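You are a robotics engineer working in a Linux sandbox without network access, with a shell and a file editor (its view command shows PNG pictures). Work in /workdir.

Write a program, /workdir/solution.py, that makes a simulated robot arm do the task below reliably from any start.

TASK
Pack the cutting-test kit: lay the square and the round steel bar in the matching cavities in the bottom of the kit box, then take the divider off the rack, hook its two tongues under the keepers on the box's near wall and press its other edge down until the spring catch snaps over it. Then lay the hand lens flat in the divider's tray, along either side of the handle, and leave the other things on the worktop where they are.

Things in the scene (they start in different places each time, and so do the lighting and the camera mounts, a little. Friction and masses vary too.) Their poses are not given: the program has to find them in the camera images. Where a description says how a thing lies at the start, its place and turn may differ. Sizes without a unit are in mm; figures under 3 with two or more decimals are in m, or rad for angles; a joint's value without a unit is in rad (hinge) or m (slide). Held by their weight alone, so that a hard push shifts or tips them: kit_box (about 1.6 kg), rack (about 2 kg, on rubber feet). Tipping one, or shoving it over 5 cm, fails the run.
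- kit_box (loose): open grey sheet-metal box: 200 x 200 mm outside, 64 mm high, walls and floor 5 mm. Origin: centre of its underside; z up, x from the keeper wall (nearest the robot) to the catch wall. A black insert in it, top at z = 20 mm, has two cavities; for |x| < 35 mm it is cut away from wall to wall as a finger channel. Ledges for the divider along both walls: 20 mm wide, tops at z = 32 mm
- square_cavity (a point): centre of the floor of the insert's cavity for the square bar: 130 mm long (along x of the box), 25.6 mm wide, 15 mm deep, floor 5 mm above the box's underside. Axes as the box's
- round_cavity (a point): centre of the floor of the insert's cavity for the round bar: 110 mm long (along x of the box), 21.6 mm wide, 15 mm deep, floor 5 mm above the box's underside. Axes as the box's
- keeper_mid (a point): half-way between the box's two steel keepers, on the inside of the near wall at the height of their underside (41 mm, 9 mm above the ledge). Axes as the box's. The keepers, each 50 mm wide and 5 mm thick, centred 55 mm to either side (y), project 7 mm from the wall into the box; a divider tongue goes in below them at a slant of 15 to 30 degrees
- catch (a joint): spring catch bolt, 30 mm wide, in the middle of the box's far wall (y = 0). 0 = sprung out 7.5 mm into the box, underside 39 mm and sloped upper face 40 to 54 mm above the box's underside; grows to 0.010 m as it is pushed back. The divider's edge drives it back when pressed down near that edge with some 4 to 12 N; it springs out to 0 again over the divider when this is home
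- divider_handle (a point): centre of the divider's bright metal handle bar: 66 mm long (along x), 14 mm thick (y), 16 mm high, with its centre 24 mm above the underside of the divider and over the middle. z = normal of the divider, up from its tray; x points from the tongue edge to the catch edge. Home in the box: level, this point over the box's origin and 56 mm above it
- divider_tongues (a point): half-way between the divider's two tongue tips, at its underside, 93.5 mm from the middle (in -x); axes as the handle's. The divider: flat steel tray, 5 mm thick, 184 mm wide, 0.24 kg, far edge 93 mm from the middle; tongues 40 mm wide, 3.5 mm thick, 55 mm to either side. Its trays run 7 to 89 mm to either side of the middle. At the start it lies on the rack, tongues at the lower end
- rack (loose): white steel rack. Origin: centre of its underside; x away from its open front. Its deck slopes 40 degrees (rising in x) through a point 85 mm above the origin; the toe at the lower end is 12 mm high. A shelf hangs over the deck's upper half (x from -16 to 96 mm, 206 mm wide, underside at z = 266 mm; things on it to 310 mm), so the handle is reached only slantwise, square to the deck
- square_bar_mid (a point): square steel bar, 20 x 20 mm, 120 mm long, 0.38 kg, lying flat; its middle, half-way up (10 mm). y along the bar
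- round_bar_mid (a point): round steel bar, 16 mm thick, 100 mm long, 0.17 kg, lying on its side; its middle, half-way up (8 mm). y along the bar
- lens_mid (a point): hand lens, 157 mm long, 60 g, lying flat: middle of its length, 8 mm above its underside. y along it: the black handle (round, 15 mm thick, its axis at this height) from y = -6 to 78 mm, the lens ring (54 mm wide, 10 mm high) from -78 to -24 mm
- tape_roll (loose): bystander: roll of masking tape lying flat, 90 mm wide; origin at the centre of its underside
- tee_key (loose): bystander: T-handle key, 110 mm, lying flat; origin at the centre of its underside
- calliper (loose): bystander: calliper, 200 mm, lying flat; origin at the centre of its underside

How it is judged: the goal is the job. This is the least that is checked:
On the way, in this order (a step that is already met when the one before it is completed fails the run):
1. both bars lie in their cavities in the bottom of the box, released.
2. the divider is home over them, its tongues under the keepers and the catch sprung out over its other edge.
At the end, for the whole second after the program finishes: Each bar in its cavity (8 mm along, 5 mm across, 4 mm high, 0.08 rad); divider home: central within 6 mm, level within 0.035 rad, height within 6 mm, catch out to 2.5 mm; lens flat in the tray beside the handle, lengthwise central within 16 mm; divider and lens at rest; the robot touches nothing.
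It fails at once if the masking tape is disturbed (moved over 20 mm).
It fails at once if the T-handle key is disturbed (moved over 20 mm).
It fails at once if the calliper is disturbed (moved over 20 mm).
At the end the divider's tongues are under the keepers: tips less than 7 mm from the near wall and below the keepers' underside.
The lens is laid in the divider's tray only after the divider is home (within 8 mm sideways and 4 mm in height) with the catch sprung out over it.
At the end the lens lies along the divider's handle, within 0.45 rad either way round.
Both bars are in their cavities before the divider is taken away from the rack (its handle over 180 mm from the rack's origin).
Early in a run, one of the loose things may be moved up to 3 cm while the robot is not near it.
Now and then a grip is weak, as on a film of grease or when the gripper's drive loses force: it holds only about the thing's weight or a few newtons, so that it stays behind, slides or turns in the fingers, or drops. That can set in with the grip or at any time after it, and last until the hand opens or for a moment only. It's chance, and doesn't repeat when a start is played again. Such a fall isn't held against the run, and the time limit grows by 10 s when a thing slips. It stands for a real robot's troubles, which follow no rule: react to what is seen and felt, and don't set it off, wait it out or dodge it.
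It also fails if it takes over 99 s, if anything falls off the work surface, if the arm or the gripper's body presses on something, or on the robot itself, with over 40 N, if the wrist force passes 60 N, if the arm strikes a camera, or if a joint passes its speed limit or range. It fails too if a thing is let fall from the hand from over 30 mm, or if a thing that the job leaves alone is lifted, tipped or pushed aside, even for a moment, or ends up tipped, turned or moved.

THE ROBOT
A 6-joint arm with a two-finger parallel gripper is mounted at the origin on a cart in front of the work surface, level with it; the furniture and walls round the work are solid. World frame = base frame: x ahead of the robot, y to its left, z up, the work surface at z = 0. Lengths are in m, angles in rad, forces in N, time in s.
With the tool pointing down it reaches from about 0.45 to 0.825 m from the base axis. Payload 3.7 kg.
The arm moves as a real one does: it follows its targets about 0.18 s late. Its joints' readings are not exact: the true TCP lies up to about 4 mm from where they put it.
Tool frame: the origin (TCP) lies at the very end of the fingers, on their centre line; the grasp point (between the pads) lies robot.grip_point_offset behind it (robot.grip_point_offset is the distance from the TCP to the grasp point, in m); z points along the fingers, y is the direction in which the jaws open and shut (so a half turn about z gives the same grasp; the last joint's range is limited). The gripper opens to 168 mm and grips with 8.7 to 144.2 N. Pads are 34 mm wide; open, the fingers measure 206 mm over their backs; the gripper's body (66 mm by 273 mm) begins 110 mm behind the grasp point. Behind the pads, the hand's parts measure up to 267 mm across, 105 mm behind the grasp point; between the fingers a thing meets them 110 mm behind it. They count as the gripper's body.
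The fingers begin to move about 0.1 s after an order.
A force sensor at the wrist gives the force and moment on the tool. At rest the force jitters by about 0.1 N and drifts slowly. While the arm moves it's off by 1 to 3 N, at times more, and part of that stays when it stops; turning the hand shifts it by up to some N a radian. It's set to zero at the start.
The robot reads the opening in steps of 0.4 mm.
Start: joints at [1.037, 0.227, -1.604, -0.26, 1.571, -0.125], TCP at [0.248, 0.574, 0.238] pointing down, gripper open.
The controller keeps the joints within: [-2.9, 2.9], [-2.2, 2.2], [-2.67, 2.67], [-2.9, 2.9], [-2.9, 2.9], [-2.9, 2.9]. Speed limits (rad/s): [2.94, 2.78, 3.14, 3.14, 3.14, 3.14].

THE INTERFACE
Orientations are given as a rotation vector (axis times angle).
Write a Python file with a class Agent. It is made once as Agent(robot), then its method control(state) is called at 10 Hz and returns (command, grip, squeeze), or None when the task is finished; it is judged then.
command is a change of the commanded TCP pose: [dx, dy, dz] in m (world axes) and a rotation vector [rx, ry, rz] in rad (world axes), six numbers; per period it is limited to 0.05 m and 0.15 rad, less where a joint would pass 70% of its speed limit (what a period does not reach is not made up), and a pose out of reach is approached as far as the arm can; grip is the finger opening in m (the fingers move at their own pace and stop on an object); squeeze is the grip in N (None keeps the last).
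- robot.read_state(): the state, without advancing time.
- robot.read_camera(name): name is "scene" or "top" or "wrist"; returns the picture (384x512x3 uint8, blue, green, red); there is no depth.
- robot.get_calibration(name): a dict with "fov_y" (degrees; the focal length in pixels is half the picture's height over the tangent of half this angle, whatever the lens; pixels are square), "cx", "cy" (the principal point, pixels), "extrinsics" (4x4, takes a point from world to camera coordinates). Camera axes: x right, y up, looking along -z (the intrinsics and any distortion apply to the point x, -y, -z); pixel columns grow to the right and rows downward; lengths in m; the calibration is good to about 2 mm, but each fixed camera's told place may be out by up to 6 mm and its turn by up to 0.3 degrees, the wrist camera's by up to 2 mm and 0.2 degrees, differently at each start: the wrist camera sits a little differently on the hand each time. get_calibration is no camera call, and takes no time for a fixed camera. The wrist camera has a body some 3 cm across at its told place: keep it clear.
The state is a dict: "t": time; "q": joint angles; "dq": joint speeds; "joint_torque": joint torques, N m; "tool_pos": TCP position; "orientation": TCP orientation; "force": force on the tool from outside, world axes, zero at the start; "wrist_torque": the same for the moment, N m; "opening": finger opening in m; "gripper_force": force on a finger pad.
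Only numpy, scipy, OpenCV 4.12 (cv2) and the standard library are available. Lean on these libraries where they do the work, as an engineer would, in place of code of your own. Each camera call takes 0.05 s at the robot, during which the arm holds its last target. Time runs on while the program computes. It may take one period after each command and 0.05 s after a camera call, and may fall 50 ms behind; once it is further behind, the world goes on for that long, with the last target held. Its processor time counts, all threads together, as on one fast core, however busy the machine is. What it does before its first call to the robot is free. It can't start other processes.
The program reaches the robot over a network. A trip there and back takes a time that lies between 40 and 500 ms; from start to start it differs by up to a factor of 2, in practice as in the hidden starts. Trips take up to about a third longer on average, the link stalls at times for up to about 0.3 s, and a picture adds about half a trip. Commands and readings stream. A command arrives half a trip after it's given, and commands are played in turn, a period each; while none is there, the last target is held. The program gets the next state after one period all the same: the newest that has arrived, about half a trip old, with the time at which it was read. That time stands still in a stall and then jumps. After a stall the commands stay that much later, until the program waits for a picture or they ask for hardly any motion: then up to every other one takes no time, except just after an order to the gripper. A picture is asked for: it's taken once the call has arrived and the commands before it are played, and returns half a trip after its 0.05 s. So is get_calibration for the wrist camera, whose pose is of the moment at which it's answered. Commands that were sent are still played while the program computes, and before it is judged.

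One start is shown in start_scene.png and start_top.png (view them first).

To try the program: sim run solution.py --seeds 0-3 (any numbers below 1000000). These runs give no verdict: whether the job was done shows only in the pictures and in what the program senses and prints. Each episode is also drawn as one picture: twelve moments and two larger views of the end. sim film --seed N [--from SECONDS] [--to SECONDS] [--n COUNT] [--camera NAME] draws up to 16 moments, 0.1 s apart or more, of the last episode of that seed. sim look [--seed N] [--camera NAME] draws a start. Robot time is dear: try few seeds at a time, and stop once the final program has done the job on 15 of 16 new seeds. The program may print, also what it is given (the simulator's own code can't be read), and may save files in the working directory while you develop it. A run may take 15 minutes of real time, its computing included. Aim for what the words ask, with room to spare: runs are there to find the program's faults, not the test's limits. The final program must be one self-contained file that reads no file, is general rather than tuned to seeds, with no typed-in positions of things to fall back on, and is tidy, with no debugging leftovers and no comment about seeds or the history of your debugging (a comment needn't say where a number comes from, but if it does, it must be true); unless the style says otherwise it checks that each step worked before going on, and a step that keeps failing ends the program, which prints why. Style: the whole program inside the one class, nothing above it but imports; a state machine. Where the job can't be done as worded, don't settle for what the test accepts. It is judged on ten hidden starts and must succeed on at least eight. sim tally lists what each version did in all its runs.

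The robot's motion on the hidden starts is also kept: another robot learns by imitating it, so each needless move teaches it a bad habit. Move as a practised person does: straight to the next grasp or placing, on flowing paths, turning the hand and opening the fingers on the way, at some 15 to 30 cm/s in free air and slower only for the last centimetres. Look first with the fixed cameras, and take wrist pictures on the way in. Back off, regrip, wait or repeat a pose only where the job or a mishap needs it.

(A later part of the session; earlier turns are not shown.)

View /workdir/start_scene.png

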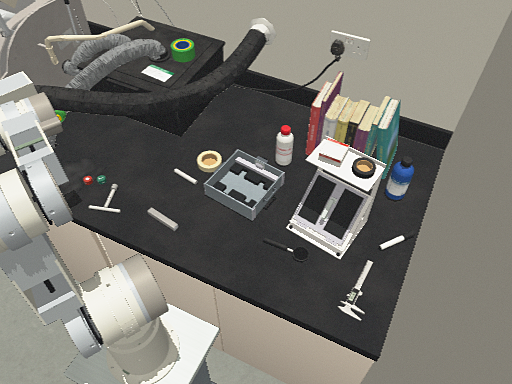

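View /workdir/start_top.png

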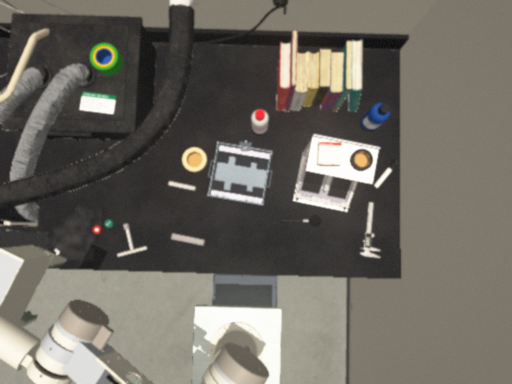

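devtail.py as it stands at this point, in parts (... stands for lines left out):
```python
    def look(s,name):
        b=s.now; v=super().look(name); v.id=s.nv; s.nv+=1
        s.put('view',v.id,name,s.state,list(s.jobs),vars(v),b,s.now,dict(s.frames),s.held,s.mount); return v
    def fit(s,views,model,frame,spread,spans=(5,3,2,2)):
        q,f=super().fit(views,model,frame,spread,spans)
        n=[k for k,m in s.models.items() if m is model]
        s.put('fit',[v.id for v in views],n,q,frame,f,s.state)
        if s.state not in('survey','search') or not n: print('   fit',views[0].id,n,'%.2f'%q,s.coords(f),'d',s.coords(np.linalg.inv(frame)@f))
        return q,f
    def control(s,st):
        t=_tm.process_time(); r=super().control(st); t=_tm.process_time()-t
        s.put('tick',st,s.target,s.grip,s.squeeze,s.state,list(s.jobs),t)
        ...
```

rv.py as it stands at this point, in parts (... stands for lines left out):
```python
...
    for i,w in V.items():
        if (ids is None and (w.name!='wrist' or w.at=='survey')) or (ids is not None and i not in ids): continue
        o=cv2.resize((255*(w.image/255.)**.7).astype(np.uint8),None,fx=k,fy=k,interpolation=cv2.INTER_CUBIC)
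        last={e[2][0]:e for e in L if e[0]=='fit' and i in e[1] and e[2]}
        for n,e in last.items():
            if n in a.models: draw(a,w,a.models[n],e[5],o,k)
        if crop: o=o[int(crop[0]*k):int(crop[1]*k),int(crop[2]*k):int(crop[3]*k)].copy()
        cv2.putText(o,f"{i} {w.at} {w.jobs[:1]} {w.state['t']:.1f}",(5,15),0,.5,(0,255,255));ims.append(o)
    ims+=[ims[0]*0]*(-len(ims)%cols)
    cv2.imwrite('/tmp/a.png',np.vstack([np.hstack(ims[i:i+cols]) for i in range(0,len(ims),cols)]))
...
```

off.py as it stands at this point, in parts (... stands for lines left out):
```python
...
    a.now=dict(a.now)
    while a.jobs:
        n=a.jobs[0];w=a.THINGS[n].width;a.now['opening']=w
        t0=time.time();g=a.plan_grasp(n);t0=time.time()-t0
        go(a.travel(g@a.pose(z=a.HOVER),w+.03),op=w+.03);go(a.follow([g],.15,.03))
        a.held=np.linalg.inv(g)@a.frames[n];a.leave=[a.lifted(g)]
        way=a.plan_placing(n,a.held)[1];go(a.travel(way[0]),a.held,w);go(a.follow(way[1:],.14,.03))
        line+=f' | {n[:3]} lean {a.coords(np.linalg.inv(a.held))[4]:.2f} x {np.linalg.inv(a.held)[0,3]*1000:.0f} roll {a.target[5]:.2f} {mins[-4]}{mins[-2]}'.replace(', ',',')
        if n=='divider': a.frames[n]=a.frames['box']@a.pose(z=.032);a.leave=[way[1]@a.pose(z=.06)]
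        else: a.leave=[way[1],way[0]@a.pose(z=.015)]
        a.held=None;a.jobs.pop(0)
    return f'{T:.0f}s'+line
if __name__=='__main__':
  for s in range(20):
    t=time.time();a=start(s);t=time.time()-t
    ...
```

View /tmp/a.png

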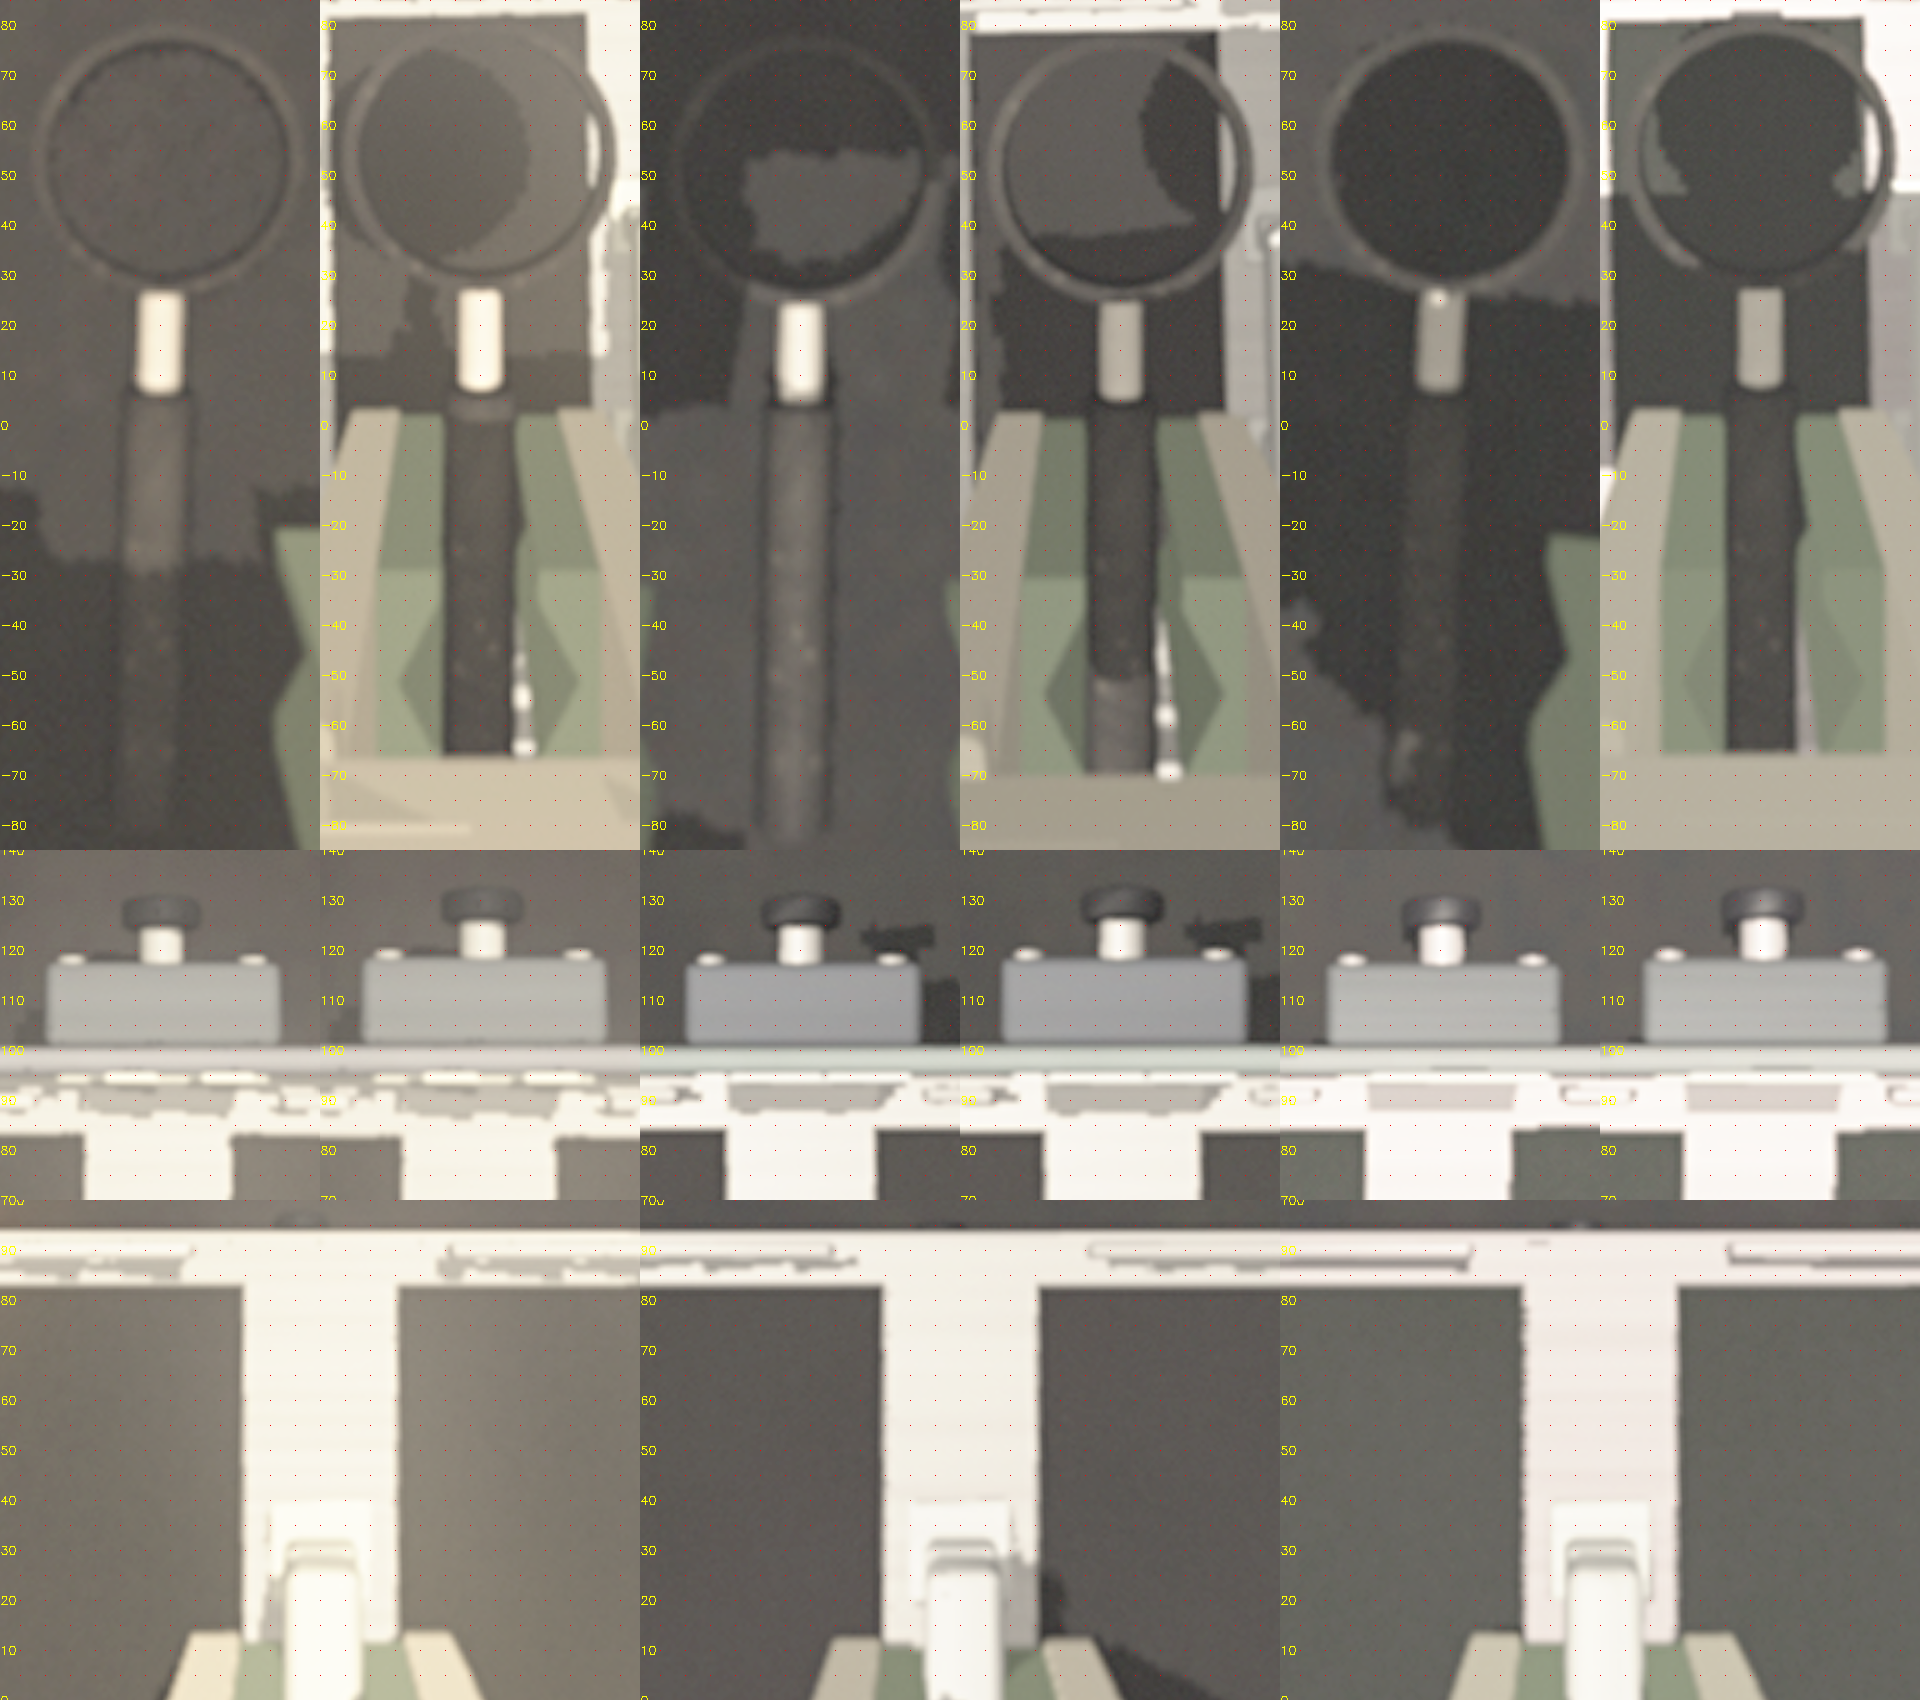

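```bash
cd /workdir; cp solution.py v1.py; python3 - <<'E'
s=open('solution.py').read()
def sub(a,b,new):
    global s
    i=s.index(a);j=s.index(b,i);s=s[:i]+new+s[j:]
def rep(a,b):
    global s
    assert s.count(a)==1,(a,s.count(a));s=s.replace(a,b)
sub("    # width: across the grip","    # Centre line",'''    # width: across the grip; rest: height of the origin over what it lies on; grip_x: where it is held;
    # half: half sizes of its bounding box; side: its place across the box
    THINGS = dict(
        square=SimpleNamespace(width=0.02, rest=0.01, grip_x=0, squeeze=20, half=(0.06, 0.01, 0.01), side=0.042),
        round=SimpleNamespace(width=0.016, rest=0.008, grip_x=0, squeeze=18, half=(0.05, 0.008, 0.008), side=-0.042),
        divider=SimpleNamespace(width=0.014, rest=0, grip_x=0, squeeze=65, half=(0.094, 0.092, 0.006), side=0),
        lens=SimpleNamespace(width=0.015, rest=0.008, grip_x=-0.011, squeeze=14, half=(0.079, 0.027, 0.008), side=0.048))
    BARS = ("square", "round")
    BOX_FLOOR, INSERT, LEDGE, TRAY, RIM = 0.005, 0.02, 0.032, 0.0375, 0.064
    TONGUE = 0.0935
    SLANT = np.radians(18)

''')
sub("    def __init__","    # ------------------------------------------------------------------ keeping clear",'''    def __init__(self, robot):
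        cv2.setNumThreads(1)
        self.robot = robot
        self.on_rack = self.pose(z=0.085, tilt=np.radians(40)) @ self.pose(x=-0.004)
        self.build_models()
        self.build_obstacles()
        self.state, self.steps = "survey", None
        self.jobs, self.mishaps = [], {}
        self.cameras = self.mount = None
        self.now = None                 # newest reading
        self.target = None              # commanded hand pose: x, y, z, yaw, tilt, roll
        self.trail = np.zeros(6)        # how far the arm is behind it
        self.grip, self.squeeze = 0.168, 20
        self.leave = []                 # hand frames that lead out of the present place
        self.frames = {}                # best knowledge of where things are
        self.top_frames = {}            # where the top camera last saw them
        self.top_errors = {}
        self.spare = {}                 # for each thing, a free place on the worktop
        self.floor = -0.001             # the worktop's height in the arm's readings
        self.grasp = None               # hand frame chosen for the next grasp
        self.held = None                # frame of the held thing in the hand's frame
        self.aside = False              # it is to be put down and taken afresh
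        self.askew_view = None          # the picture in which a fallen thing was found lying askew
        self.box_in_doubt = False

    @property
    def job(self):
        return self.jobs[0] if self.jobs else "kit"

    def control(self, state):
        self.now = state
        if self.target is None:
            self.target = self.coords(self.hand(state))
        while self.state != "done":
            try:
                self.steps = self.steps or getattr(self, "state_" + self.state)()
                return self.command(next(self.steps)), self.grip, self.squeeze
            except StopIteration as end:
                self.state, self.steps = end.value, None
            except self.Mishap as mishap:
                self.state, self.steps = self.after_mishap(*mishap.args), None
        return None

    def after_mishap(self, reason, state):
        self.mishaps[self.job] = self.mishaps.get(self.job, 0) + 1
        if state == "done" or self.mishaps[self.job] > self.MAX_MISHAPS:
            print(f"{self.now['t']:.1f} s: giving up on the {self.job}: {reason}")
            return "done"
        print(f"{self.now['t']:.1f} s: {self.job}: {reason}")
        return state

    # ------------------------------------------------------------------ states

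    def state_survey(self):
        """Find everything with the fixed cameras, and the wrist camera's true seat on the hand."""
        self.cameras = {name: self.robot.get_calibration(name) for name in ("top", "scene", "wrist")}
        self.mount = np.linalg.inv(self.cameras["wrist"]["extrinsics"] @ self.hand(self.now))
        views = [self.look("top"), self.look("scene")]
        self.calibrate_mount(self.look("wrist"))
        for name in ("box", "rack", "square", "round", "lens"):
            frame = self.find_anywhere(name, views)
            if frame is None:
                yield self.target
                raise self.Mishap(f"cannot see the {name}", "survey")
            self.frames[name] = self.top_frames[name] = frame
        self.frames["divider"] = self.frames["rack"] @ self.on_rack
        bars = sorted(self.BARS, key=lambda name: np.linalg.norm(self.frames[name][:2, 3]))
        self.jobs = bars + ["divider", "lens"]
        return "approach"

    def state_approach(self):
        """Bring the open hand over the next thing."""
        self.plan_grasp()
        yield from self.travel(self.grasp @ self.pose(z=self.HOVER), self.THINGS[self.job].width + 0.03)
        return "aim"

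    def state_aim(self):
        """Measure the thing from close by and settle the grasp."""
        yield self.target
        self.relocate(self.job, self.look("wrist"))
        self.plan_grasp()
        if np.abs(self.coords(self.grasp) - self.target)[3:].max() > 0.6:
            raise self.Mishap("it lies differently than was thought", "approach")
        self.grip = self.THINGS[self.job].width + 0.01
        yield from self.follow([self.grasp @ self.pose(z=0.045), self.grasp], 0.15, landing=0.03)
        return "close"

    def state_close(self):
        """Close the fingers, meanwhile looking whether anything has been moved."""
        thing = self.THINGS[self.job]
        yield self.target
        self.grip, self.squeeze = 0.0, max(thing.squeeze, 45 * self.aside)
        yield self.target
        if self.job != "lens":
            self.update_from_top()
        yield from self.wait_for_fingers()
        if abs(self.now["opening"] - thing.width) > 0.004:
            yield from self.release(0.014)
            self.leave = [self.lifted(self.grasp)]
            raise self.Mishap("the fingers did not close on it", "approach")
        if self.now["gripper_force"] < 0.5 * self.squeeze:
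            yield from self.release(0.006)
            raise self.Mishap("the grip is weak", "close")
        self.held = np.linalg.inv(self.grasp) @ self.frames[self.job]
        self.askew_view = None
        if self.job == "divider" and self.is_hooked(self.frames["divider"]):
            return "press"
        self.leave = [self.lifted(self.grasp)]
        return "carry"

    def state_carry(self):
        """Take the thing to just above its place."""
        if self.job == "divider" and self.box_in_doubt:
            yield from self.travel(self.frames["box"] @ self.pose(-0.11, 0, 0.11) @ np.linalg.inv(self.held))
            yield self.target
            self.box_in_doubt = False
            self.relocate("box", self.look("wrist"))
        yield from self.travel(self.plan_placing(self.held, self.aside)[1][0])
        return "put_aside" if self.aside else "hook" if self.job == "divider" else "lay"

    def state_lay(self):
        """Lower a bar into its cavity or the lens into the tray, let go and check."""
        yield self.target
        view = self.look("wrist")
        self.check_held(view)
        self.relocate("divider" if self.job == "lens" else "box", view)
        hover, *way = self.plan_placing(self.held)[1]
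        yield from self.follow([self.pose(z=-0.012) @ hover, *way], 0.14, landing=0.03, limit=10)
        yield from self.release(0.008)
        self.leave = [way[0], self.pose(z=0.005) @ hover]
        self.check_laid(self.look("wrist"))
        return "next"

    def state_hook(self):
        """Put the divider's tongues down on the near ledge and slide them under the keepers."""
        yield self.target
        self.check_held(self.look("wrist"))
        way = [self.hooked(-0.082, 0.038, self.SLANT), self.hooked(-0.083, 0.0014, self.SLANT),
               self.hooked(-0.093, 0.0014, self.SLANT - 0.02)]
        yield from self.follow([frame @ np.linalg.inv(self.held) for frame in way], 0.1, landing=0.03, slow=0.02,
                               blend=0.006, limit=15)
        view = self.look("wrist")
        self.frames["box"] = self.fit([view], self.models["rim"], self.frames["box"], (0.001, 0.001, 0.0005, 0, 0, 0.005))[1]
        self.check_held(view)
        if not self.is_hooked(self.hand(view.state) @ self.held):
            self.leave = [self.pose(z=0.05) @ self.pose(*self.target)]
            raise self.Mishap("its tongues are not under the keepers", "carry")
        return "press"

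    def state_press(self):
        """Swing the far edge down past the catch; the tongues' play under the keepers takes up any excess."""
        way = [self.hooked(-0.0942, 0.001, 0.17), self.hooked(-0.0942, 0.001, 0.06), self.hooked(-0.0942, 0.004, -0.028)]
        slant = self.coords(self.pose(*self.target) @ self.held)[4]
        way = [frame @ np.linalg.inv(self.held) for frame in way if self.coords(frame)[4] < slant]
        yield from self.follow(way, 0.07, landing=0.015, slow=0.012, limit=35)
        yield self.target
        yield from self.release(0.016)
        self.leave = [self.pose(*self.target) @ self.pose(z=0.05)]
        view = self.look("wrist")
        self.frames["box"] = self.fit([view], self.models["rim"], self.frames["box"], (0.003, 0.003, 0.001, 0, 0, 0.02))[1]
        home = self.place_of("divider")
        guesses = [home] + [self.hooked(-0.094, 0, slant) for slant in (0.06, 0.12)]
        quality, self.frames["divider"] = max((self.fit([view], self.models["divider"], guess, (0.005, 0.005, 0.005, 0.02, 0.05, 0.02))
                                               for guess in guesses), key=lambda fit: fit[0])
        if quality < 0.7 or not self.is_hooked(self.frames["divider"]):
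            raise self.Mishap("it is not seated in the box", "search")
        if not self.is_packed("divider", self.frames["divider"], view):
            raise self.Mishap("the catch has not snapped over it", "regrip")
        return "next"

    def state_regrip(self):
        """Take the divider's handle afresh, the fingers being still round it."""
        self.plan_grasp()
        yield from self.follow([self.grasp], 0.05)
        return "close"

    def state_put_aside(self):
        """Put the thing down, held so lightly that it settles flat, to take it afresh."""
        hover, *way = self.plan_placing(self.held, True)[1]
        if abs(self.held[0, 3]) < 0.025:
            self.squeeze = 10
        yield from self.follow(way, 0.08, landing=0.03, limit=35)
        self.frames[self.job] = way[-1] @ self.held
        yield from self.release(0.012)
        self.aside, self.leave = False, [way[0]]
        return "approach"

    def state_search(self):
        """Look for a thing that has fallen or is not where it should be."""
        name = self.job
        self.held, self.aside, self.askew_view = None, False, None
        self.leave = self.leave or [self.pose(z=max(0.09 - self.target[2], 0.01)) @ self.pose(*self.target)]
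        for height in (0.12, 0.2):
            yield from self.travel(self.plan_lookout(self.frames[name], height), self.THINGS[name].width + 0.03)
            yield from self.pause(2)
            view = self.look("wrist")
            frame = self.find_fallen(view, height)
            if frame is not None:
                self.frames[name] = frame
                return "next" if self.is_packed(name, frame, view) else "approach"
        frame = None if name == "divider" else self.find_anywhere(name, [self.look("top"), self.look("scene")])
        if frame is None:
            raise self.Mishap("cannot find it", "search")
        self.frames[name] = frame
        return "approach"

    def state_next(self):
        """Go on to the next thing, or draw the hand back at the end."""
        self.jobs.pop(0)
        self.askew_view = None
        if self.jobs:
            return "approach"
        yield from self.follow(self.leave, 0.18)
        yield from self.pause(2)
        print(f"{self.now['t']:.1f} s: the kit is packed")
        return "done"

    # ------------------------------------------------------------------ finding and checking

    def relocate(self, name, view):
        """Measure a thing's frame in a wrist picture, allowing for its having been moved a little."""
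        model, guess = self.models[name], self.frames[name].copy()
        if self.askew_view and name == self.job:
            quality, frame = self.fit_askew([self.askew_view, view], guess)
        else:
            if name == "divider":
                spread = (0.01, 0.01, 0.01, 0.02, 0.02, 0.1)
            else:
                guess[2, 3] = self.floor + (0 if name == "box" else self.THINGS[name].rest)
                height = 0.003 if name == "box" else 0.0006 if "box" in self.top_errors else 0.0015
                spread = (0.01, 0.01, height, 0, 0, 0.1)
            turn = 0.2 if name in ("box", "divider") else 0.45
            matches = self.search(view, model, guess, (0.05, 0.05), np.arange(-turn, turn + 0.01, 0.05), 0.0025, 2)
            fits = [(self.fit([view], model, frame, spread), score) for score, frame in matches]
            quality, frame = max(fits, key=lambda fit: fit[0][0] + fit[1])[0]
        if quality < model.enough:
            if name == self.job:
                raise self.Mishap("it is not where it was expected", "search")
            raise self.Mishap(f"cannot make out the {name}", "carry")
        self.frames[name] = frame
        if self.askew_view:
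            return
        if name == self.job != "divider":
            self.spare.setdefault(name, frame)
            if name in self.BARS:
                self.spare.update({bar: frame for bar in self.BARS if bar not in self.spare})
        if name == "box" or name in self.BARS:
            self.floor += frame[2, 3] - guess[2, 3]
            self.top_errors.setdefault(name, frame[:2, 3] - self.top_frames[name][:2, 3])
            self.correct_rack()
        elif name == self.job == "divider" and self.top_frames.pop("rack", None) is not None:
            self.frames["rack"] = frame @ np.linalg.inv(self.on_rack)

    def correct_rack(self):
        """Until the wrist camera has seen the rack, shift it by the top camera's error at other things."""
        if "rack" in self.top_frames:
            errors = [e for e in self.top_errors.values() if np.linalg.norm(e) < 0.016] or [np.zeros(2)]
            self.frames["rack"] = self.pose(*np.median(errors, axis=0), self.floor) @ self.top_frames["rack"]
            self.frames["divider"] = self.frames["rack"] @ self.on_rack

    def update_from_top(self):
        """Notice if the box or the rack has been moved."""
        view = self.look("top")
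        for name in {"box", "rack"} & set(self.top_frames):
            model, old = self.models[name], self.top_frames[name]
            match = self.search(view, model, old, (0.04, 0.04), np.arange(-0.2, 0.21, 0.05), 0.004)[0][1]
            quality, frame = self.fit([view], model, match, (0.01, 0.01, 0, 0, 0, 0.1), (3, 2))
            if quality > 0.6 and np.linalg.norm(frame[:2, 3] - old[:2, 3]) > 0.004:
                self.top_frames[name] = frame
                if self.job == "divider":
                    self.box_in_doubt = True
                elif name == "box":
                    self.frames[name] = frame @ np.linalg.inv(old) @ self.frames[name]
        self.correct_rack()

    def check_held(self, view):
        """Measure how the thing sits in the fingers: a weak grip lets it slide and turn between the pads."""
        name, hand = self.job, self.hand(view.state)
        model = self.models[name] if name in ("divider", "lens") else self.unsigned(self.models[name])
        view = self.with_mask(view, view.hand_clear)
        spread = (0.002, 0.001, 0.002, 0.005, 0.003, 0.005) if name == "divider" else (0.002, 0.001, 0.0005, 0, 0.01, 0.005)
        quality, frame = self.fit([view], model, hand @ self.held, spread, (4, 2, 2))
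        if quality < 0.9:
            pivot = self.pose(z=0.008)
            guesses = [pivot @ self.pose(z=-drop, tilt=turn) @ np.linalg.inv(pivot) @ self.held
                       for drop, turn in product((0, 0.006), (0, 0.15, -0.15, 0.35, -0.35, 0.6, -0.6))]
            better, moved = max((self.fit([view], model, hand @ guess, (0.006, 0.001, 0.003, 0.005, 0.08, 0.005), (8, 4, 2, 2))
                                 for guess in guesses), key=lambda fit: fit[0])
            if better > quality + (0.05 if name == "divider" else 0.25):
                quality, frame = better, moved
            elif name != "divider":
                frame = hand @ self.held
        elif name != "divider":
            frame = hand @ self.held
        if quality > 0.45:
            self.held = np.linalg.inv(hand) @ frame
        if quality <= 0.45 or self.plan_placing(self.held)[0] > 10:
            self.aside, self.leave = True, [self.pose(z=0.04) @ self.pose(*self.target)]
            raise self.Mishap("it has turned in the fingers", "carry")

    def check_laid(self, view):
        """With the fingers just open, see that the thing lies in its place."""
        name = self.job
        if name in self.BARS:
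            box_view = self.with_mask(view, view.clear)
            self.hide_bar(box_view, name)
            self.frames["box"] = self.fit([box_view], self.models["box"], self.frames["box"], (0.002, 0.002, 0.001, 0, 0, 0.01), (3, 2, 2))[1]
        model = self.models[name] if name == "lens" else self.unsigned(self.models[name])
        place = self.frames[name] = self.place_of(name, self.frames[name])
        spread = (0.005, 0.004, 0.001, 0, 0.02, 0.05) if name == "lens" else (0.003, 0.002, 0.0005, 0, 0, 0.01)
        quality, frame = self.fit([view], model, place, spread, (7, 4, 2, 2))
        if quality < 0.45 or not self.is_packed(name, frame, view):
            raise self.Mishap("it does not seem to lie in its place", "search")

    def is_hooked(self, divider):
        x, y, z, yaw, slant, _ = self.coords(np.linalg.inv(self.frames["box"]) @ divider @ self.pose(x=-self.TONGUE))
        return -0.099 < x < -0.09 and abs(y) < 0.006 and abs(z - self.LEDGE) < 0.007 and abs(yaw) < 0.06 and slant < 0.45

    def is_packed(self, name, frame, view):
        x, y, z, yaw, tilt, roll = self.coords(np.linalg.solve(self.place_of(name, frame), frame))
        if name in self.BARS:
            return abs(x) < 0.007 and abs(y) < 0.0045 and abs(z) < 0.004 and abs(yaw) < 0.07 and abs(tilt) < 0.06
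        if name == "lens":
            y = abs(y + self.THINGS[name].side * np.sign(frame[:3, 0] @ self.frames["box"][:3, 0])) - self.THINGS[name].side
            return abs(x) < 0.011 and abs(y) < 0.014 and abs(z) < 0.006 and abs(yaw) < 0.25 and abs(tilt) < 0.1
        return self.is_hooked(frame) and abs(z) < 0.004 and abs(tilt) < 0.03 and abs(roll) < 0.03 and self.catch_travel(view) < 0.0025

    def catch_travel(self, view):
        """How far the catch is pushed back, from where its bright stem ends behind the box."""
        x, y = np.meshgrid(np.arange(0.12, 0.139, 0.0005), (-0.002, 0, 0.002))
        pixels = self.project(view, self.frames["box"], np.stack([x, y, np.full_like(x, 0.05)], -1))
        grey = cv2.remap(view.grey, np.float32(pixels), None, cv2.INTER_LINEAR).mean(0)
        return x[0, np.argmin(np.gradient(np.log(grey + 20)))] - 0.125

    def find_fallen(self, view, reach):
        """The frame of the present thing in a wrist picture, however it lies; None if it is not in sight."""
        name, box = self.job, self.frames["box"]
        quality, frame = self.fit([view], self.models["rim"], box, (0.004, 0.004, 0.0005, 0, 0, 0.03), (9, 4, 2))
        if quality > 0.7:
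            box = self.frames["box"] = frame
        x, y, _, yaw, *_ = self.coords(self.frames[name])
        if name == "divider":
            model, yaws = self.models[name], np.arange(-0.7, 0.71, 0.1)
            slopes = [(0, 0, 0), (0.045, 0, 0), (0.06, 0.25, 0), (0.05, -0.25, 0), (0.045, 0, 0.35), (0.045, 0, -0.35),
                      (0.08, 0.65, 0), (0.06, 0.35, 0.35), (0.06, 0.35, -0.35)]
        else:
            model = self.models[name] if name == "lens" else self.unsigned(self.models[name])
            yaws = np.arange(-np.pi, np.pi if name == "lens" else 0, 0.1)
            slopes = [(z, 0, 0) for z in (0.008, 0.028, 0.048, 0.07)]
            self.ignore_edges(view, self.models["rim" if name == "lens" else "box"], box)
        fits = []
        for z, tilt, roll in slopes:
            plane = self.pose(x, y, self.floor + z, yaw, tilt, roll)
            for _, frame in self.search(view, model, plane, (reach, reach), yaws, 0.003, 1 if name == "divider" else 3):
                fits.append(self.fit_askew([view], frame))
        if name in self.BARS:
            spread = (0.003, 0.002, 0.0005, 0, 0, 0.01)
            quality, frame = self.fit([self.with_mask(view, view.clear)], model, self.place_of(name), spread, (4, 2, 2), 0.8)
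            fits.append((quality - 0.05, frame))
        quality, frame = max(fits, key=lambda fit: fit[0])
        if quality < (0.5 if name == "lens" else 0.62):
            return None
        if name == "divider" or frame[2, 3] > self.floor + self.THINGS[name].rest + 0.003:
            self.askew_view = view
        self.box_in_doubt |= name == "divider" and self.gaps(frame[None], 0, np.eye(4))[1][0] < 0.03
        return frame

    def fit_askew(self, views, guess):
        """Fit the present thing with its height and slope free; if it may as well lie flat on something, it does."""
        name = self.job
        model = self.unsigned(self.models[name]) if name in self.BARS else self.models[name]
        spread = (0.02, 0.02, 0.02, 0.2 * (name == "divider"), 0.25, 0.2)
        quality, frame = max((self.fit(views, model, guess @ self.pose(tilt=tilt), spread, (10, 6, 3, 2, 2), 0.8)
                              for tilt in ((0,) if name == "divider" else (0, 0.35, -0.35))), key=lambda fit: fit[0])
        x, y, z, yaw, tilt, _ = self.coords(frame)
        if name == "divider":
            return quality, frame
        in_box = np.abs(np.linalg.solve(self.frames["box"], frame)[:2, 3]).max() < 0.095
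        levels = np.array([0] if not in_box else [self.TRAY] if name == "lens" else [self.BOX_FLOOR, self.INSERT])
        levels = self.floor + self.THINGS[name].rest + levels
        level = levels[np.abs(levels - z).argmin()]
        flat_quality, flat = self.fit(views, model, self.pose(x, y, level, yaw), (0.01, 0.01, 0.0005, 0, 0, 0.1), (8, 4, 2, 2), 0.8)
        if flat_quality > quality - 0.06 or z < levels[0]:
            return flat_quality, flat
        return quality, self.pose(x, y, z, yaw, tilt)

    # ------------------------------------------------------------------ choosing postures

    def place_of(self, name, like=None):
        """The frame of a thing once it is packed; a bar or the lens points the same way as the frame 'like'."""
        thing, box = self.THINGS[name], self.frames["box"]
        if name == "divider":
            return box @ self.pose(z=self.LEDGE)
        turn = np.pi * (like is not None and like[:3, 0] @ box[:3, 0] < 0)
        if name == "lens":
            return box @ self.pose(0.002, thing.side, self.TRAY + thing.rest, turn)
        return box @ self.pose(0, thing.side, self.BOX_FLOOR + thing.rest, turn)

    def hooked(self, x, height, slant):
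        """The divider's frame with its tongue tips at x in the box, a height above the ledge."""
        return self.frames["box"] @ self.pose(x, 0, self.LEDGE + height, tilt=slant) @ self.pose(x=self.TONGUE)

    def lifted(self, grasp):
        """Where the hand goes first with a thing it has taken."""
        if self.job == "divider":
            return grasp @ self.pose(z=0.07)
        return self.pose(*(0.035 * grasp[:2, 2]), 0.045) @ grasp

    def grasp_options(self):
        """(cost, hand frame, whether the thing must be put aside first) for the ways to take the present thing."""
        name = self.job
        thing, frame = self.THINGS[name], self.frames[name]
        if name == "divider":
            return [(lean, frame @ self.pose(z=0.0125 + 0.008 * lean, tilt=lean), False) for lean in (0, 0.12, 0.24)]
        depth = thing.rest - self.TIP_GAP - 0.001 * (name == "square")
        leans = (0.15, 0.25, 0.35, 0.45, 0.55, 0.65) + ((0, -0.2) if self.askew_view or name == "lens" else ())
        shifts = (0, -0.008, -0.016, -0.03, -0.04, 0.008, 0.03, 0.04) if name in self.BARS else (0, -0.015)
        options = []
        for way_round, lean, shift in product((1, -1), leans, shifts):
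            turned = frame @ self.pose(yaw=np.pi * (way_round < 0))
            x = way_round * (thing.grip_x + shift) if name == "lens" else shift + np.clip(0.03 * lean, 0, 0.008)
            grasp = turned @ self.pose(x, 0, self.PAD_HALF * abs(np.sin(lean)) - depth, tilt=lean)
            yaw, tilt = self.coords(grasp)[3:5]
            swing = abs(yaw - (np.arctan2(frame[1, 3], frame[0, 3]) + self.coords(self.frames["box"])[3]) / 2)
            aside = name in self.BARS and not -0.0105 < x < 0.014
            if swing < 2.3 and not (aside and name not in self.spare and self.askew_view):
                cost = (abs(lean) + abs(tilt)) / 2 + 15 * abs(shift) + 0.3 * swing + 0.3 * (name == "lens" and way_round < 0)
                options.append((cost + aside, grasp, aside))
        return options

    def plan_grasp(self):
        """Choose the most upright, most central grasp that leaves the hand room where it takes and where it lays."""
        best_cost = np.inf
        for cost, grasp, aside in sorted(self.grasp_options(), key=lambda option: option[0]):
            if cost >= best_cost:
                break
            hands = np.array([grasp, grasp @ self.pose(z=self.HOVER), self.lifted(grasp)])
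            body, fingers = self.gaps(hands, self.THINGS[self.job].width + 0.01)
            cost += self.crowding(body) + 10 * (fingers.min() < 0.001)
            if cost < best_cost and not aside:
                cost += self.plan_placing(np.linalg.inv(grasp) @ self.frames[self.job])[0]
            if cost < best_cost:
                best_cost, self.grasp, self.aside = cost, grasp, aside
        if best_cost > 10:
            raise self.Mishap("there is no room for the hand", "done")

    def plan_placing(self, held, aside=False):
        """Cost and hand frames of the way down to the thing's place. The round bar lets the hand lean sideways."""
        name, grip = self.job, np.linalg.inv(held)
        if name == "divider":
            way = ([self.frames["box"] @ self.pose(z=z) for z in (0.1, 0.07, 0.049)] if aside
                   else [self.hooked(-0.082, 0.048, self.SLANT), self.hooked(-0.094, 0, 0)])
            way = [frame @ grip for frame in way]
            return self.crowding(self.gaps(np.array(way), 0.03)[0] + 0.012), way
        place = self.spare[name] if aside else self.place_of(name)
        if aside and abs(self.coords(place)[3] - self.target[3]) > 2:
            place = place @ self.pose(yaw=np.pi)
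        grip = self.pose(yaw=np.pi * (held[0, 0] < 0)) @ grip
        best_cost, best = np.inf, None
        for roll in (0, 0.1, 0.17, 0.24) if name == "round" and not aside else (0,):
            if 1.3 * roll >= best_cost:
                break
            down = place @ self.pose(z=0.001 + 0.026 * roll, roll=-roll) @ grip
            height = 0.06 if name == "lens" and not aside else 0.083
            way = [self.pose(*(0.15 * roll * place[:2, 1]), height) @ down, self.pose(z=0.036) @ down, down]
            cost = 1.3 * roll + self.crowding(self.gaps(np.array(way), 0.03)[0])
            if cost < best_cost:
                best_cost, best = cost, way
        return best_cost, best

    def plan_lookout(self, spot, height):
        """A hand frame with room round it from which the wrist camera has a clear view of the spot."""
        options = list(product((0, 0.5, -0.5, 1.2, -1.2), (0, 0.2, 0.4, 0.65)))
        hands = np.array([self.pose(*spot[:2, 3], 0.03, np.clip(self.target[3], -1.2, 1.2) + turn, tilt) @ self.pose(-0.045, 0, height)
                          for turn, tilt in options])
        body, fingers = self.gaps(hands, 0.05)
        costs = [0.5 * abs(turn) + tilt + self.crowding(np.minimum(b, f)) for (turn, tilt), b, f in zip(options, body, fingers)]
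        return hands[np.argmin(costs)]

    def crowding(self, gaps):
        return 30 * max(self.ROOM - gaps.min(), 0) + 10 * (gaps.min() < 0.008)

''')
rep("for x in (-75, 75)]","for x in (-75, 75)]\n        box += [line((x, 95, 20), (x, -95, 20)) for x in (-55, -35, 35, 55)]")
rep("self.THINGS[self.jobs[0]].half","self.THINGS[self.job].half")
rep('''        self.target = np.array(target)
''','''        self.trail = 0.52 * (self.trail + self.target - target)
        self.target = np.array(target)
''')
sub("    def release(","    def distances",'''    def release(self, extra):
        self.grip, self.held = self.THINGS[self.job].width + extra, None
        yield from self.pause(3)

    def watch(self, force, limit):
        """Stop if the grip is lost, or if the wrist force has changed by more than the limit."""
        hand = self.hand(self.now)
        if self.held is not None and self.now["opening"] < self.THINGS[self.job].width - 0.005:
            stayed = np.linalg.norm(hand[:3, 3] - self.grasp[:3, 3]) < 0.035
            if not stayed:
                self.frames[self.job] = hand @ self.held
            self.held, self.leave = None, []
            raise self.Mishap("it has slipped out of the fingers", "approach" if stayed and self.state == "carry" else "search")
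        if np.linalg.norm(self.now["force"] - force) > limit:
            yield self.coords(hand)
            self.leave = [self.pose(z=0.04) @ hand]
            if self.state == "press":
                return True
            self.box_in_doubt |= self.job == "divider"
            raise self.Mishap("the hand has run into something", "search" if self.held is None else "carry")
        return False

''')
rep("def follow(self, way, speed, landing=None, blend=0.1, limit=25, opening=None):","def follow(self, way, speed, landing=None, slow=0.008, blend=0.1, limit=25, opening=None):")
rep("landing: the speed for the last centimetres; opening: (distance along the way, new finger opening).","landing: the speed for the last stretch, which is 'slow' long; limit: the most force to put up with;\n        opening: (distance along the way, new finger opening).")
rep("v = np.minimum(v, (landing or 0.05) + 4 * np.maximum(s[-1] - s - (0.008 if landing else 0), 0))","v = np.minimum(v, (landing or 0.025) + 4 * np.maximum(s[-1] - s - (slow if landing else 0), 0))")
sub("            if self.held is not None and self.now[\"opening\"] < self.THINGS[self.jobs[0]]","    # ------------------------------------------------------------------ frames",'''            if (yield from self.watch(force, limit)):
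                return
        for _ in range(6 if landing and self.held is not None else 0):
            yield self.target
            if np.linalg.norm(self.now["tool_pos"] - self.target[:3]) < 0.004 or (yield from self.watch(force, limit)):
                return

''')
rep("            if (np.minimum(wanted - 0.003, 0.003) > room_along(bend)).any():","            if (np.minimum(wanted - 0.008, 0.002) > room_along(bend)).any():")
sub("        ring = edge(","        lens_dark",'''        circle = np.c_[np.cos(arc), np.sin(arc)]
        ring = edge(26.6 * circle + (51.3, 0), (-2, 2), 0, 9, 0.4) + edge(24 * circle + (51.3, 0), (2,), -1, 9, 0.4)
        lens = rod(5.5, 24.5, 4.5, 1, 3, 2) + ends(5, 24.5, 3.5, 2, 2) + rod(-76, 2, 7, 0, 6, 0.5) + ring
''')
rep("    def build_models(self):",'''    @staticmethod
    def unsigned(model):
        """The model for a background that may be brighter or darker than the thing."""
        return SimpleNamespace(**{**vars(model), "sign": 0 * model.sign})

    def build_models(self):''')
rep("        before = self.now\n","")
rep("clear=np.ones(image.shape[:2], np.uint8), state=dict(self.now),","clear=np.ones(image.shape[:2], np.uint8), ignored=np.zeros(image.shape[:2], np.uint8),\n                               state=dict(self.now),")
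sub("            # The arm is still settling","    def mask(",'''            # The picture is a little older than the newest reading, and the arm was still settling.
            hand = self.pose(*(self.coords(self.hand(self.now)) + 0.8 * self.trail))
            view.hand, view.camera = hand, hand @ self.mount
            for side in (1, -1):
                finger = self.pose(0, side * (self.now["opening"] + self.FINGER) / 2, 0.06)
                self.mask(view, hand @ finger, (0.016, self.FINGER / 2, 0.06))
            view.clear[270:] = 0
            view.hand_clear = view.clear.copy()
            if self.held is not None:
                self.mask(view, hand @ self.held, np.add(self.THINGS[self.job].half, (0.002, 0.002, 0)))
            for bar in self.BARS:
                if self.job in self.BARS and bar not in self.jobs:
                    self.hide_bar(view, bar)
        self.trail *= 0.2
        return view

    @staticmethod
    def with_mask(view, clear):
        """A copy of the view with another mask and no edges ignored."""
        return SimpleNamespace(**{**vars(view), "clear": clear.copy(), "ignored": 0 * view.ignored})

    def hide_bar(self, view, name):
        self.mask(view, self.place_of(name), np.add(self.THINGS[name].half, (0.005, 0.004, 0)))

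    def ignore_edges(self, view, model, frame):
        """Keep a known thing's edges from being taken for another's."""
        _, pixels, normal = self.outline(view, model, frame)
        for pixel, along in zip(pixels, 5 * normal[:, ::-1] * (1, -1)):
            cv2.line(view.ignored, np.rint(pixel - along).astype(int), np.rint(pixel + along).astype(int), 1, 2)

''')
s=s.replace("self.hand(view.state)","view.hand").replace('''
                               state=dict(self.now),''','').replace('view.state["opening"]','self.now["opening"]')
rep("        strength = slope / (slope + (0.15 if (model.sign == 0).any() else 0.35))\n","        strength = slope / (slope + (0.15 if (model.sign == 0).any() else 0.35))\n        strength *= cv2.warpPerspective(view.ignored, warp, size, flags=cv2.INTER_NEAREST | cv2.WARP_INVERSE_MAP) == 0\n")
rep("        merit = np.where","        peak &= cv2.remap(view.ignored, lines[:, 2:-2], None, cv2.INTER_NEAREST) == 0\n        merit = np.where")
rep("spread, spans=(5, 3, 2, 2)):","spread, spans=(5, 3, 2, 2), in_view=0.3):")
rep("0.3 * model.weight.sum()), frame","in_view * len(views) * model.weight.sum()), frame")
rep("A seventh unknown is the\n        bloom, by which bright parts look larger than they are.","A seventh unknown is the\n        bloom, by which bright parts look larger than they are. in_view: the least share of the model\n        that is counted as being in view.")
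open('solution.py','w').write(s)
s=open('devtail.py').read()
s=s.replace("spans=(5,3,2,2)):","*aa):").replace("spread,spans)","spread,*aa)").replace("[k for k,m in s.models.items() if m is model]","[k for k,m in s.models.items() if m.profile is model.profile]")
s=s.replace("    def control(s,st):","    def catch_travel(s,v):\n        r=super().catch_travel(v); print('   catch',r); return r\n    def control(s,st):")
open('devtail.py','w').write(s)
s=open('rv.py').read()
s=s.replace("w.state['t']","w.after['t']").replace("last={e[2][0]:e for e in L if e[0]=='fit' and i in e[1] and e[2]}","last={e[2][0]:e for e in sorted([e for e in L if e[0]=='fit' and i in e[1] and e[2]],key=lambda e:e[3])}\n        w.clear=getattr(w,'hand_clear',w.clear)")
open('rv.py','w').write(s)
s=open('off.py').read()
s=s.replace("g=a.plan_grasp(n)","a.plan_grasp();g=a.grasp;a.spare.update({k:a.frames[n] for k in a.BARS if k not in a.spare})").replace("a.plan_placing(n,a.held)","a.plan_placing(a.held,a.aside)").replace("        a.held=None;a.jobs.pop(0)","        a.held=None\n        if a.aside: line+='ASIDE';a.frames[n]=a.spare[n]\n        else: a.jobs.pop(0)")
open('off.py','w').write(s)
E
python3 off.py
```

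```text
(array([[ 1.0369,  0.2272, -1.6043, -0.2596,  1.5708, -0.1251]]), array([[0.1314, 0.3755, 0.5516]])) [ 1.0369  0.2272 -1.6042 -0.2595  1.5708 -0.1251]
0 0.31 31s | rou lean 0.15 x 4 roll -0.10 (67,200,0)(33,22,10) | squ lean 0.15 x 5 roll 0.00 (25,26,0)(38,22,7) | div lean -0.00 x 0 roll -0.00 (34,50,0)(29,12,8) | len lean 0.00 x -11 roll 0.00 (21,22,8)(21,22,10)
1 0.28 30s | squ lean 0.15 x 4 roll 0.00 (80,140,0)(63,22,7) | rou lean 0.35 x 8 roll 0.00 (63,20,0)(27,22,9) | div lean -0.00 x 0 roll 0.00 (32,31,0)(32,12,9) | len lean 0.00 x -11 roll 0.00 (16,22,5)(49,22,6)
2 0.29 30s | rou lean 0.15 x 4 roll -0.00 (26,78,0)(22,22,8) | squ lean 0.35 x 8 roll 0.00 (25,22,6)(24,22,8) | div lean -0.00 x -0 roll 0.00 (53,33,0)(39,12,6) | len lean 0.00 x -11 roll 0.00 (48,20,0)(46,15,8)
3 0.32 31s | squ lean 0.15 x -5 roll 0.00 (49,156,1)(49,22,6) | rou lean 0.35 x 8 roll -0.00 (33,30,0)(31,22,7) | div lean 0.00 x 0 roll 0.00 (44,30,0)(39,12,9) | len lean 0.00 x -11 roll 0.00 (39,23,7)(57,21,8)
4 0.33 31s | squ lean 0.15 x 5 roll -0.00 (60,141,0)(59,22,8) | rou lean 0.35 x 8 roll -0.00 (26,26,1)(25,22,9) | div lean -0.00 x 0 roll -0.00 (42,29,0)(38,12,12) | len lean 0.00 x -11 roll 0.00 (38,22,0)(26,21,7)
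5 0.32 30s | rou lean 0.15 x 5 roll -0.00 (57,207,0)(49,22,8) | squ lean 0.15 x -5 roll -0.00 (22,23,0)(22,22,7) | div lean -0.00 x 0 roll -0.00 (62,46,0)(41,12,10) | len lean 0.00 x -11 roll 0.00 (42,23,7)(31,21,7)
6 0.32 31s | rou lean 0.15 x 4 roll -0.00 (51,208,0)(25,22,9) | squ lean 0.45 x 8 roll 0.00 (23,22,5)(24,22,7) | div lean -0.00 x 0 roll -0.00 (45,35,0)(38,12,10) | len lean 0.00 x -11 roll 0.00 (20,22,8)(47,18,7)
7 0.28 31s | squ lean 0.15 x 5 roll -0.00 (88,105,0)(88,22,7) | rou lean 0.35 x 8 roll 0.00 (28,21,0)(27,22,12) | div lean -0.00 x -0 roll -0.00 (52,28,0)(39,12,7) | len lean 0.00 x -11 roll 0.00 (64,22,1)(55,22,11)
8 0.29 32s | squ lean 0.15 x 5 roll 0.00 (84,22,0)(56,20,10) | rou lean 0.15 x 4 roll 0.00 (26,24,0)(25,22,12) | div lean -0.00 x 0 roll -0.00 (32,37,0)(39,12,7) | len lean 0.00 x -11 roll 0.00 (35,25,0)(40,22,7)
9 0.30 31s | rou lean 0.55 x 8 roll -0.00 (41,132,0)(31,22,5) | squ lean 0.35 x 8 roll 0.00 (22,22,7)(25,22,6) | div lean 0.00 x 0 roll 0.00 (25,32,0)(2,12,9) | len lean 0.00 x -11 roll 0.00 (5,22,7)(33,21,7)
10 0.31 33s | squ lean 0.15 x -4 roll 0.00 (92,185,1)(38,22,6) | rou lean 0.45 x 8 roll 0.00 (29,22,6)(28,22,7) | div lean 0.00 x 0 roll -0.00 (46,36,0)(28,12,8) | len lean 0.00 x -11 roll 0.00 (45,26,0)(28,22,7)
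11 0.31 31s | squ lean 0.15 x 5 roll -0.00 (54,146,0)(53,22,7) | rou lean 0.15 x 4 roll 0.00 (54,25,0)(29,22,10) | div lean 0.00 x -0 roll 0.00 (30,30,0)(39,12,8) | len lean 0.00 x -11 roll 0.00 (31,23,0)(45,22,7)
12 0.29 31s | rou lean 0.15 x 4 roll -0.00 (75,58,0)(60,22,8) | squ lean 0.65 x -8 roll -0.00 (31,22,6)(26,22,7) | div lean -0.00 x 0 roll 0.00 (31,46,0)(39,12,8) | len lean 0.00 x -11 roll 0.00 (59,21,0)(59,19,10)
13 0.27 30s | rou lean 0.15 x 4 roll 0.00 (45,115,0)(41,22,9) | squ lean 0.15 x 4 roll -0.00 (52,22,11)(52,22,10) | div lean 0.00 x 0 roll -0.00 (63,34,0)(39,12,8) | len lean 0.00 x -11 roll 0.00 (51,20,0)(62,17,8)
14 0.28 31s | squ lean 0.15 x 4 roll 0.00 (77,110,0)(78,22,6) | rou lean 0.15 x 5 roll -0.17 (26,25,0)(26,22,10) | div lean -0.00 x 0 roll -0.00 (22,50,9)(22,12,8) | len lean 0.00 x -11 roll 0.00 (23,28,10)(23,22,8)
15 ['round', 'divider', 'lens'] ('there is no room for the hand', 'done') [0.5998 0.2715 0.008  2.0892 0.     0.    ]
16 0.31 31s | rou lean 0.15 x 13 roll -0.10 (19,167,0)(17,22,9) | squ lean 0.35 x 8 roll -0.00 (24,23,0)(23,22,6) | div lean 0.00 x 0 roll 0.00 (45,49,0)(29,12,10) | len lean 0.00 x -11 roll 0.00 (29,22,0)(49,22,5)
17 0.27 30s | squ lean 0.15 x 13 roll -0.00 (17,189,0)(17,22,7) | rou lean 0.15 x 4 roll -0.10 (45,29,0)(36,22,8) | div lean 0.00 x 0 roll -0.00 (21,41,8)(21,12,7) | len lean 0.00 x -11 roll 0.00 (21,21,7)(22,21,7)
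18 0.28 29s | squ lean 0.15 x 4 roll -0.00 (90,153,0)(86,22,8) | rou lean 0.15 x -5 roll 0.00 (31,27,0)(32,21,9) | div lean 0.00 x 0 roll 0.00 (62,31,0)(38,12,9) | len lean 0.00 x -11 roll 0.00 (38,22,7)(26,19,8)
19 0.29 31s | squ lean 0.15 x 5 roll -0.00 (86,122,0)(81,22,8) | rou lean 0.65 x -8 roll -0.00 (27,22,5)(23,22,9) | div lean -0.00 x 0 roll -0.00 (28,29,0)(27,12,9) | len lean 0.00 x -11 roll 0.00 (23,24,5)(24,22,10)
```

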